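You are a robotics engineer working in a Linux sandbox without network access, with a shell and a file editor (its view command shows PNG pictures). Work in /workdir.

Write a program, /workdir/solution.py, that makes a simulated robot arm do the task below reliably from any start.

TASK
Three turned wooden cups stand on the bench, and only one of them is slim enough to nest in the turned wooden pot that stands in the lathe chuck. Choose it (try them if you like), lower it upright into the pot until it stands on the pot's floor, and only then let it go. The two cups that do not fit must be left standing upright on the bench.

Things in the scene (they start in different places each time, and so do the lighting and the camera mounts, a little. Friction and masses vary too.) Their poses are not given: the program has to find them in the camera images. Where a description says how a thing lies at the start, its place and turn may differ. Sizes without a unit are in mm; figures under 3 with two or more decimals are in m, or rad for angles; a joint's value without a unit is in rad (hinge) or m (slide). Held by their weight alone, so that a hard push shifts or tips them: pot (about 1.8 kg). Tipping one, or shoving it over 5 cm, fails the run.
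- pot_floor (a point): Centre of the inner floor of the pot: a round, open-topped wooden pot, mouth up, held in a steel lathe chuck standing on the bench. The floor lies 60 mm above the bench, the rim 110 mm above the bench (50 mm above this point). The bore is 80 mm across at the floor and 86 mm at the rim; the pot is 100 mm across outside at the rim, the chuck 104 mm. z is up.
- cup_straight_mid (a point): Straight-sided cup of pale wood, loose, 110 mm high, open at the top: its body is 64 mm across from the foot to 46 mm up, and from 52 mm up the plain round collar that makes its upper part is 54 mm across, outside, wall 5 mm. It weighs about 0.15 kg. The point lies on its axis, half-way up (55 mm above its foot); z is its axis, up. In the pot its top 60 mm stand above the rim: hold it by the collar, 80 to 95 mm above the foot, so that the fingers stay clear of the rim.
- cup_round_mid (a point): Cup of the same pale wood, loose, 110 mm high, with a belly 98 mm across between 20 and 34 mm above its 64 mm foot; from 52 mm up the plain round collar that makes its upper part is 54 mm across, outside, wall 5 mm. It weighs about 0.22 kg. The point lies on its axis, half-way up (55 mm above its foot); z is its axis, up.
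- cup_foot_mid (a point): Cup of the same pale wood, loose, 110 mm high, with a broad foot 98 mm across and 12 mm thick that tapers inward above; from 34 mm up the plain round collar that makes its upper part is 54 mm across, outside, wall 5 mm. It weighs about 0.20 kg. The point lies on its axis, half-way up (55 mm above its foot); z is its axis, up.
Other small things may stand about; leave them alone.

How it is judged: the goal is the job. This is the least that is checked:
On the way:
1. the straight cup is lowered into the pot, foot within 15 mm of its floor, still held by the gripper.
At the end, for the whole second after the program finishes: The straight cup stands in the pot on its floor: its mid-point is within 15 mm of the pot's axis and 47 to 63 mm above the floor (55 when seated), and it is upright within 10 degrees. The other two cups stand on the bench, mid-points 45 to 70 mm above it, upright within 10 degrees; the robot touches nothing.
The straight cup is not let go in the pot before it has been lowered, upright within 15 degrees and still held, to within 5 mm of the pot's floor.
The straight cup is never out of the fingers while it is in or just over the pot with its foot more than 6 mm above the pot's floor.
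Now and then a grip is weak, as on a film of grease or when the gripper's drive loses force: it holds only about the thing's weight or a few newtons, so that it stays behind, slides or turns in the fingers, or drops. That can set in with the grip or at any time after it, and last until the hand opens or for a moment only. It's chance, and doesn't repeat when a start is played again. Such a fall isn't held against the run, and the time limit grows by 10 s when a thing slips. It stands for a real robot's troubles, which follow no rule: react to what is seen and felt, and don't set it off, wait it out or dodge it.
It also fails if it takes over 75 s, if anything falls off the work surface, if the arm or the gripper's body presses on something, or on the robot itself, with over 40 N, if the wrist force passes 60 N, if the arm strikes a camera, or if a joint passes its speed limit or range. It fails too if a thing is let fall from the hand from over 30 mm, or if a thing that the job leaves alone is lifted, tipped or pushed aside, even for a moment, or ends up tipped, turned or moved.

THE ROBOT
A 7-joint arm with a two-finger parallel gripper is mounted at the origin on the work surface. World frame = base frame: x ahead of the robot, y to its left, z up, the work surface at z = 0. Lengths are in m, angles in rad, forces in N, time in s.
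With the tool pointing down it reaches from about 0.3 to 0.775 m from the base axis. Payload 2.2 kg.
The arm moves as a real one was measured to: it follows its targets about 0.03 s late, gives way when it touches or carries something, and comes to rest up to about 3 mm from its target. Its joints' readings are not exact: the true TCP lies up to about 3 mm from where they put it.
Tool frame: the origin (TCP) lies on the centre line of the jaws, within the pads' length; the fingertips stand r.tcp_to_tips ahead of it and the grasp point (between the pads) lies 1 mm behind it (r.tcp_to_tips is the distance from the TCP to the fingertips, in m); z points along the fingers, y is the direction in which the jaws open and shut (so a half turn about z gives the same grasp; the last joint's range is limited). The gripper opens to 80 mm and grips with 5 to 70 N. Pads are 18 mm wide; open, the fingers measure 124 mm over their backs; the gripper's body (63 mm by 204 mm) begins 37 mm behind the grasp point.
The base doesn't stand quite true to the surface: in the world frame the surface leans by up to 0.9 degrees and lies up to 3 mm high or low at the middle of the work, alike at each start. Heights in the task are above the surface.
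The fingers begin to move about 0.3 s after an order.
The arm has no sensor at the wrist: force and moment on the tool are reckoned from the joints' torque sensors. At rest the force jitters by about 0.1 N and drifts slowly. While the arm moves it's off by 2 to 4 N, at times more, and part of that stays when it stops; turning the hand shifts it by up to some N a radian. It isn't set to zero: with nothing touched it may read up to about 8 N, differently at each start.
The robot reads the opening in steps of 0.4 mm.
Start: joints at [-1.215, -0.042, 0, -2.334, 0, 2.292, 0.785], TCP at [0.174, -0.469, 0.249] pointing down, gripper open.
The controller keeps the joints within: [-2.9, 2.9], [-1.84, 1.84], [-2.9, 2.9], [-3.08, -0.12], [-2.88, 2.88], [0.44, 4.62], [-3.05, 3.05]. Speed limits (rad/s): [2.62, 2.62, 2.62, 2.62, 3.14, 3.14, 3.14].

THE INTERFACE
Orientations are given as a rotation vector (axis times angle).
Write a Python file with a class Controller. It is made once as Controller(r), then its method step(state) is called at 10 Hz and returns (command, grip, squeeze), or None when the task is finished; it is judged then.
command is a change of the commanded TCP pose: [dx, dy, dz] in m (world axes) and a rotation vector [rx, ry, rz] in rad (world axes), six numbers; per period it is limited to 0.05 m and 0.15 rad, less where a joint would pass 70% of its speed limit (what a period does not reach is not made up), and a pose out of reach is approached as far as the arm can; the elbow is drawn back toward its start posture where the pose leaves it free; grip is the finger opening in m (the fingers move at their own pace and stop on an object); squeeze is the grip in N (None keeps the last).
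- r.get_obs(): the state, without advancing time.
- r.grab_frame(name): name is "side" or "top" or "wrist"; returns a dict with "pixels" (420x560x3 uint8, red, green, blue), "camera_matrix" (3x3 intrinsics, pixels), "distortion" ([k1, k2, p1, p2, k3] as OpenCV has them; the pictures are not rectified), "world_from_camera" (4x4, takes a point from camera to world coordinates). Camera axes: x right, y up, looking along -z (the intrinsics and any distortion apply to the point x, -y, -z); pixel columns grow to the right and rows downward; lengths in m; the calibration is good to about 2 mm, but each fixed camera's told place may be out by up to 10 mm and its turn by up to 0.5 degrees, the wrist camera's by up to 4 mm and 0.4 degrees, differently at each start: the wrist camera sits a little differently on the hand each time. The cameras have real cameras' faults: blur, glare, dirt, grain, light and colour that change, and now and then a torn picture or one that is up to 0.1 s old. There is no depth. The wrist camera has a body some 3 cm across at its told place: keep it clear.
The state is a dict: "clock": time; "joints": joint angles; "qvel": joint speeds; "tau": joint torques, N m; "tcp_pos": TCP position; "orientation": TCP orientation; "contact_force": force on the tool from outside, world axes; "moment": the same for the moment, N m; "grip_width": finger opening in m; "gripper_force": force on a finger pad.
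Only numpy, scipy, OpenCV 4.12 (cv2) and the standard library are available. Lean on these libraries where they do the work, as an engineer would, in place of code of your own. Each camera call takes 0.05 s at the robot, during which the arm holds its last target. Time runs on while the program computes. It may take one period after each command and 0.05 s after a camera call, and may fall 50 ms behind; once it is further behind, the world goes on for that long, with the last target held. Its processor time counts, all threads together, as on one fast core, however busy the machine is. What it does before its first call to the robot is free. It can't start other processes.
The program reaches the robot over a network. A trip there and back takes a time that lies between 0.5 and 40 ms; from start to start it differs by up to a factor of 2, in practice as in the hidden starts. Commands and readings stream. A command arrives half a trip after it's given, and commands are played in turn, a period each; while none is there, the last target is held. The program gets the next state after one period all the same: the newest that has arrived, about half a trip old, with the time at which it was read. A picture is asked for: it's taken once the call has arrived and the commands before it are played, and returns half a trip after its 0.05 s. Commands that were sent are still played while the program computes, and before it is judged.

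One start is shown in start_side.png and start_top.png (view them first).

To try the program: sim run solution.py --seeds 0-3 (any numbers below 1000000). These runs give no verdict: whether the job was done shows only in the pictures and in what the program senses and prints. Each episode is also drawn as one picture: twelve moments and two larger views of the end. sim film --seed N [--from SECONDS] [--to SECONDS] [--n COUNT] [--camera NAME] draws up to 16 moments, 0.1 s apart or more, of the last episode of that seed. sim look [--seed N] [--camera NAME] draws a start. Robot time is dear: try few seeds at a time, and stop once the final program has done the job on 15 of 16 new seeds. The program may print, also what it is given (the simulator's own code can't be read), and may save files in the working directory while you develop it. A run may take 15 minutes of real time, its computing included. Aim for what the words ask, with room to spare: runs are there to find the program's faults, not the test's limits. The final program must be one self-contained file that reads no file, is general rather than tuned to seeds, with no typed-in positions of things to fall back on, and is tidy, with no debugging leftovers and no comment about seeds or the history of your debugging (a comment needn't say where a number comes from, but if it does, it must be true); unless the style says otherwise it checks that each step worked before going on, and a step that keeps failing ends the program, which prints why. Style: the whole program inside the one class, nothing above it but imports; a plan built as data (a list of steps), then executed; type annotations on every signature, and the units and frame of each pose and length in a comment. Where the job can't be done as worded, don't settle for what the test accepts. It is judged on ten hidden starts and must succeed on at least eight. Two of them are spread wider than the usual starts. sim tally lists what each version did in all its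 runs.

View /workdir/start_side.png

View /workdir/start_top.png

```bash
cd /workdir; ls -la; sim --help; sim run --help; sim look --help; sim film --help; nproc; python3 -c "import cv2,scipy,sys;print(cv2.__version__,scipy.__version__,sys.version)"
```

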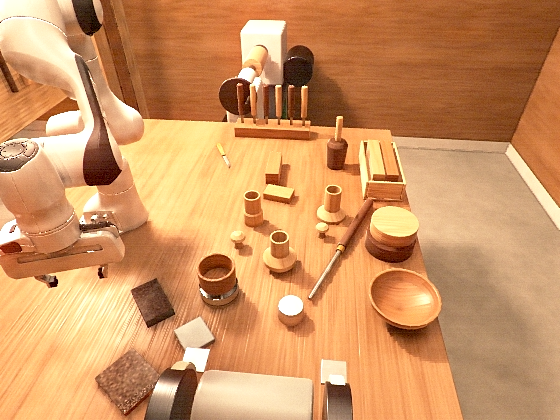

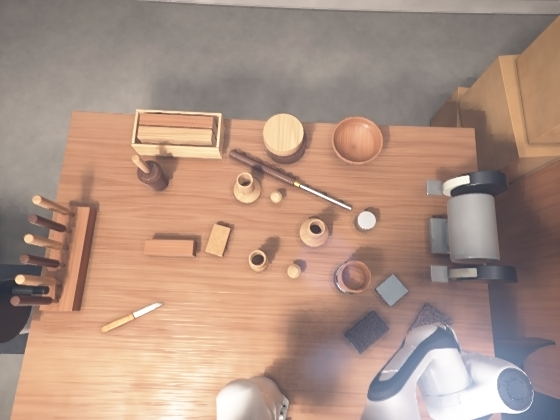

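```text
total 688
drwxr-xr-x  3 agent agent   4096 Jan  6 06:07 .
drwxr-xr-x 23 root  root    4096 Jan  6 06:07 ..
drwxr-xr-x  2 agent agent   4096 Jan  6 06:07 pics
-rw-r--r--  1 agent agent 433372 Jan  1  1970 start_side.png
-rw-r--r--  1 agent agent 255755 Jan  1  1970 start_top.png
usage: sim [-h] {run,look,film,tally} ...

positional arguments:
  {run,look,film,tally}

options:
  -h, --help            show this help message and exit
usage: sim run [-h] [--seeds SEEDS] [--film] program

positional arguments:
  program

options:
  -h, --help     show this help message and exit
  --seeds SEEDS
  --film
usage: sim look [-h] [--seed SEED] [--camera CAMERA]

options:
  -h, --help       show this help message and exit
  --seed SEED
  --camera CAMERA
usage: sim film [-h] [--seed SEED] [--from START] [--to STOP] [--n N]
                [--camera CAMERA]

options:
  -h, --help       show this help message and exit
  --seed SEED
  --from START
  --to STOP
  --n N
  --camera CAMERA
4
4.12.0 1.16.1 3.13.15 (main, Aug  5 2026, 12:25:43) [GCC 15.3.0]
```

```bash
cd /workdir; for s in 1 2 3; do sim look --seed $s; done; sim look --seed 1 --camera wrist; ls pics; sim tally
cat > probe.py <<'E'
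import numpy as np, cv2, pickle, time
class Controller:
    def __init__(s,r):
        s.r=r
        np.set_printoptions(precision=4,suppress=True)
        print(r.get_obs(), r.tcp_to_tips, [a for a in dir(r) if a[0]!='_'])
        d={}
        for n in ('side','top','wrist'):
            f=r.grab_frame(n); d[n]=f
            print(n,{k:v for k,v in f.items() if k!='pixels'})
        pickle.dump(d,open('probe.pkl','wb'))
    def step(s,st): return None
E
sim run probe.py --seeds 0
```

```text
picture: /workdir/pics/look_1.png
picture: /workdir/pics/look_2.png
picture: /workdir/pics/look_3.png
picture: /workdir/pics/look_4.png
look_1.png
look_2.png
look_3.png
look_4.png
no runs yet
seed 0: ran (1.5 s)
  peaks (forces smoothed over 0.04 s; joint_speed as a share of its limit): {'wrist_N': 0.05, 'joint_speed': 0.0}
  printed:
    {'clock': 0.0, 'joints': array([-1.2151, -0.0419,  0.0001, -2.3359,  0.    ,  2.2922,  0.7854]), 'qvel': array([-0.0022, -0.0006, -0.0017,  0.0001,  0.0013,  0.0035,  0.0002]), 'tau': array([ -0.8142, -28.0828,  -0.8261,  22.944 ,   0.3282,   2.9817,
             0.1465]), 'tcp_pos': array([ 0.1739, -0.468 ,  0.2485]), 'orientation': array([-2.5785,  1.7927,  0.0024]), 'contact_force': array([ 1.3077,  1.197 , -1.9209]), 'moment': array([ 0.193 , -0.134 ,  0.0465]), 'gripper_force': 0.0, 'grip_width': 0.08058} 0.008 ['Unreachable', 'get_obs', 'grab_frame', 'tcp_to_tips']
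    side {'camera_matrix': array([[377.475 ,   0.    , 287.9408],
           [  0.    , 377.0667, 210.025 ],
           [  0.    ,   0.    ,   1.    ]]), 'distortion': array([-0.0546,  0.0641,  0.0003, -0.    , -0.0207]), 'world_from_camera': array([[ 0.9975, -0.0261,  0.0653,  0.6124],
           [ 0.0674,  0.6227, -0.7795, -0.9467],
           [-0.0203,  0.782 ,  0.623 ,  0.8131],
           [ 0.    ,  0.    ,  0.    ,  1.    ]])}
    top {'camera_matrix': array([[351.3125,   0.    , 279.85  ],
           [  0.    , 351.3125, 224.025 ],
           [  0.    ,   0.    ,   1.    ]]), 'distortion': array([0.0427, 0.    , 0.    , 0.    , 0.    ]), 'world_from_camera': array([[ 0.0191,  0.9781, -0.2072,  0.299 ],
           [-0.9998,  0.0172, -0.0113, -0.059 ],
           [-0.0075,  0.2074,  0.9782,  1.2274],
           [ 0.    ,  0.    ,  0.    ,  1.    ]])}
    wrist {'camera_matrix': array([[343.84  ,   0.    , 272.9638],
           [  0.    , 342.8863, 211.6962],
           [  0.    ,   0.    ,   1.    ]]), 'distortion': array([-0.0515,  0.0546, -0.0006,  0.0004, -0.0178]), 'world_from_camera': array([[-0.9377,  0.3234,  0.1273,  0.2255],
           [-0.3475, -0.8728, -0.3428, -0.5345],
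           [ 0.0002, -0.3656,  0.9308,  0.3331],
           [ 0.    ,  0.    ,  0.    ,  1.    ]])}
1 run
```

View /workdir/pics/look_1.png

View /workdir/pics/look_2.png

View /workdir/pics/look_3.png

View /workdir/pics/look_4.png

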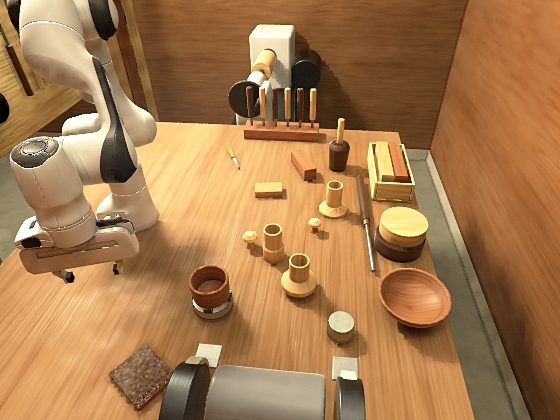

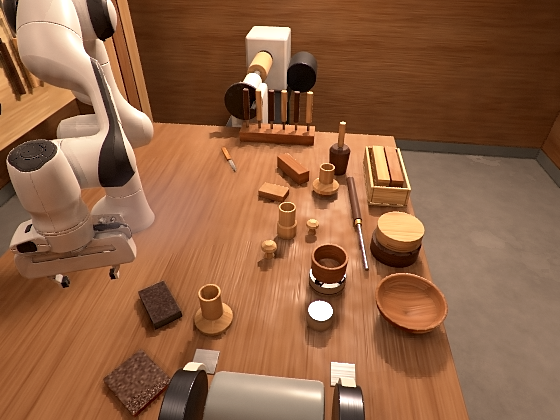

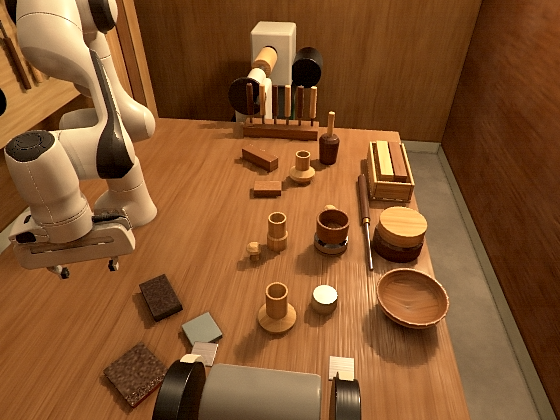

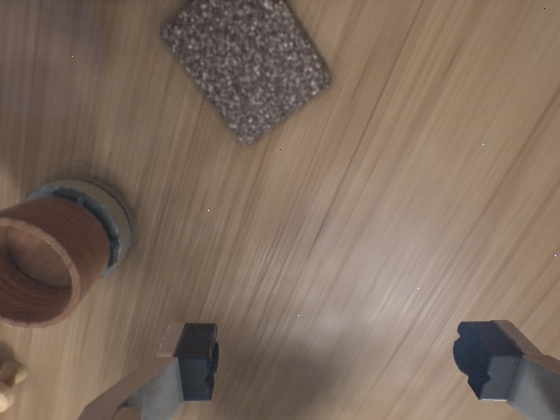

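```bash
cd /workdir; mkdir -p data; cat > probe.py <<'E'
import numpy as np, pickle, time
class Controller:
    def __init__(s,r):
        d={n:r.grab_frame(n) for n in ('side','top','wrist')}
        d['obs']=r.get_obs()
        name='data/f_%d.pkl'%time.time_ns()
        pickle.dump(d,open(name,'wb')); print(name)
    def step(s,st): return None
E
sim run probe.py --seeds 0-15 | grep -E "seed|data/"
cat > mont.py <<'E'
import pickle,glob,cv2,numpy as np
from scipy.spatial.transform import Rotation as R
np.set_printoptions(precision=4,suppress=True)
fs=sorted(glob.glob('data/f_*.pkl'))
D=[pickle.load(open(f,'rb')) for f in fs]
for n,(a,b,c,d) in dict(top=(100,340,120,460),side=(130,370,130,470)).items():
    im=[cv2.resize(x[n]['pixels'][a:b,c:d,::-1],None,fx=1.4,fy=1.4) for x in D]
    cv2.imwrite(f'm_{n}.png',np.vstack([np.hstack(im[i:i+4]) for i in range(0,16,4)]))
for x in D[:5]:
    T=np.eye(4);T[:3,:3]=R.from_rotvec(x['obs']['orientation']).as_matrix();T[:3,3]=x['obs']['tcp_pos']
    print(np.linalg.inv(T)@x['wrist']['world_from_camera'], x['top']['world_from_camera'][:3,3],x['side']['world_from_camera'][:3,3])
E
python3 mont.py
```

View /workdir/m_top.png

View /workdir/m_side.png

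```text
seed 0: ran (1.5 s)
    data/f_1799215779748672003.pkl
seed 1: ran (1.52 s)
    data/f_1799215782528266007.pkl
seed 2: ran (1.5 s)
    data/f_1799215782463522995.pkl
seed 3: ran (1.52 s)
    data/f_1799215782694057338.pkl
seed 4: ran (1.52 s)
    data/f_1799215787716701984.pkl
seed 5: ran (1.51 s)
    data/f_1799215789901431212.pkl
seed 6: ran (1.51 s)
    data/f_1799215790663346863.pkl
seed 7: ran (1.5 s)
    data/f_1799215791413467283.pkl
seed 8: ran (1.5 s)
    data/f_1799215795459472058.pkl
seed 9: ran (1.51 s)
    data/f_1799215797779830859.pkl
seed 10: ran (1.51 s)
    data/f_1799215798516003306.pkl
seed 11: ran (1.53 s)
    data/f_1799215800784042170.pkl
seed 12: ran (1.51 s)
    data/f_1799215803522650553.pkl
seed 13: ran (1.5 s)
    data/f_1799215805693502207.pkl
seed 14: ran (1.5 s)
    data/f_1799215806566996551.pkl
seed 15: ran (1.52 s)
    data/f_1799215807985648096.pkl
[[-0.0008  0.9314  0.3639  0.0802]
 [ 1.      0.0008  0.0001 -0.0252]
 [-0.0002  0.3639 -0.9314 -0.0847]
 [ 0.      0.      0.      1.    ]] [ 0.299  -0.059   1.2274] [ 0.6124 -0.9467  0.8131]
[[-0.0008  0.9314  0.3639  0.0802]
 [ 1.      0.0008  0.0001 -0.0252]
 [-0.0002  0.3639 -0.9314 -0.0847]
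 [ 0.      0.      0.      1.    ]] [ 0.2947 -0.0672  1.2117] [ 0.6152 -0.9363  0.8184]
[[-0.0008  0.9314  0.3639  0.0802]
 [ 1.      0.0008  0.0001 -0.0252]
 [-0.0002  0.3639 -0.9314 -0.0847]
 [ 0.      0.      0.      1.    ]] [ 0.2933 -0.0366  1.2064] [ 0.629  -0.9496  0.8093]
[[-0.0008  0.9314  0.3639  0.0802]
 [ 1.      0.0008  0.0001 -0.0252]
 [-0.0002  0.3639 -0.9314 -0.0847]
 [ 0.      0.      0.      1.    ]] [ 0.3233 -0.0708  1.2436] [ 0.6297 -0.9323  0.8078]
[[-0.0008  0.9314  0.3639  0.0802]
 [ 1.      0.0008  0.0001 -0.0252]
 [-0.0002  0.3639 -0.9314 -0.0847]
 [ 0.      0.      0.      1.    ]] [ 0.311  -0.0666  1.228 ] [ 0.6053 -0.9395  0.8078]
```

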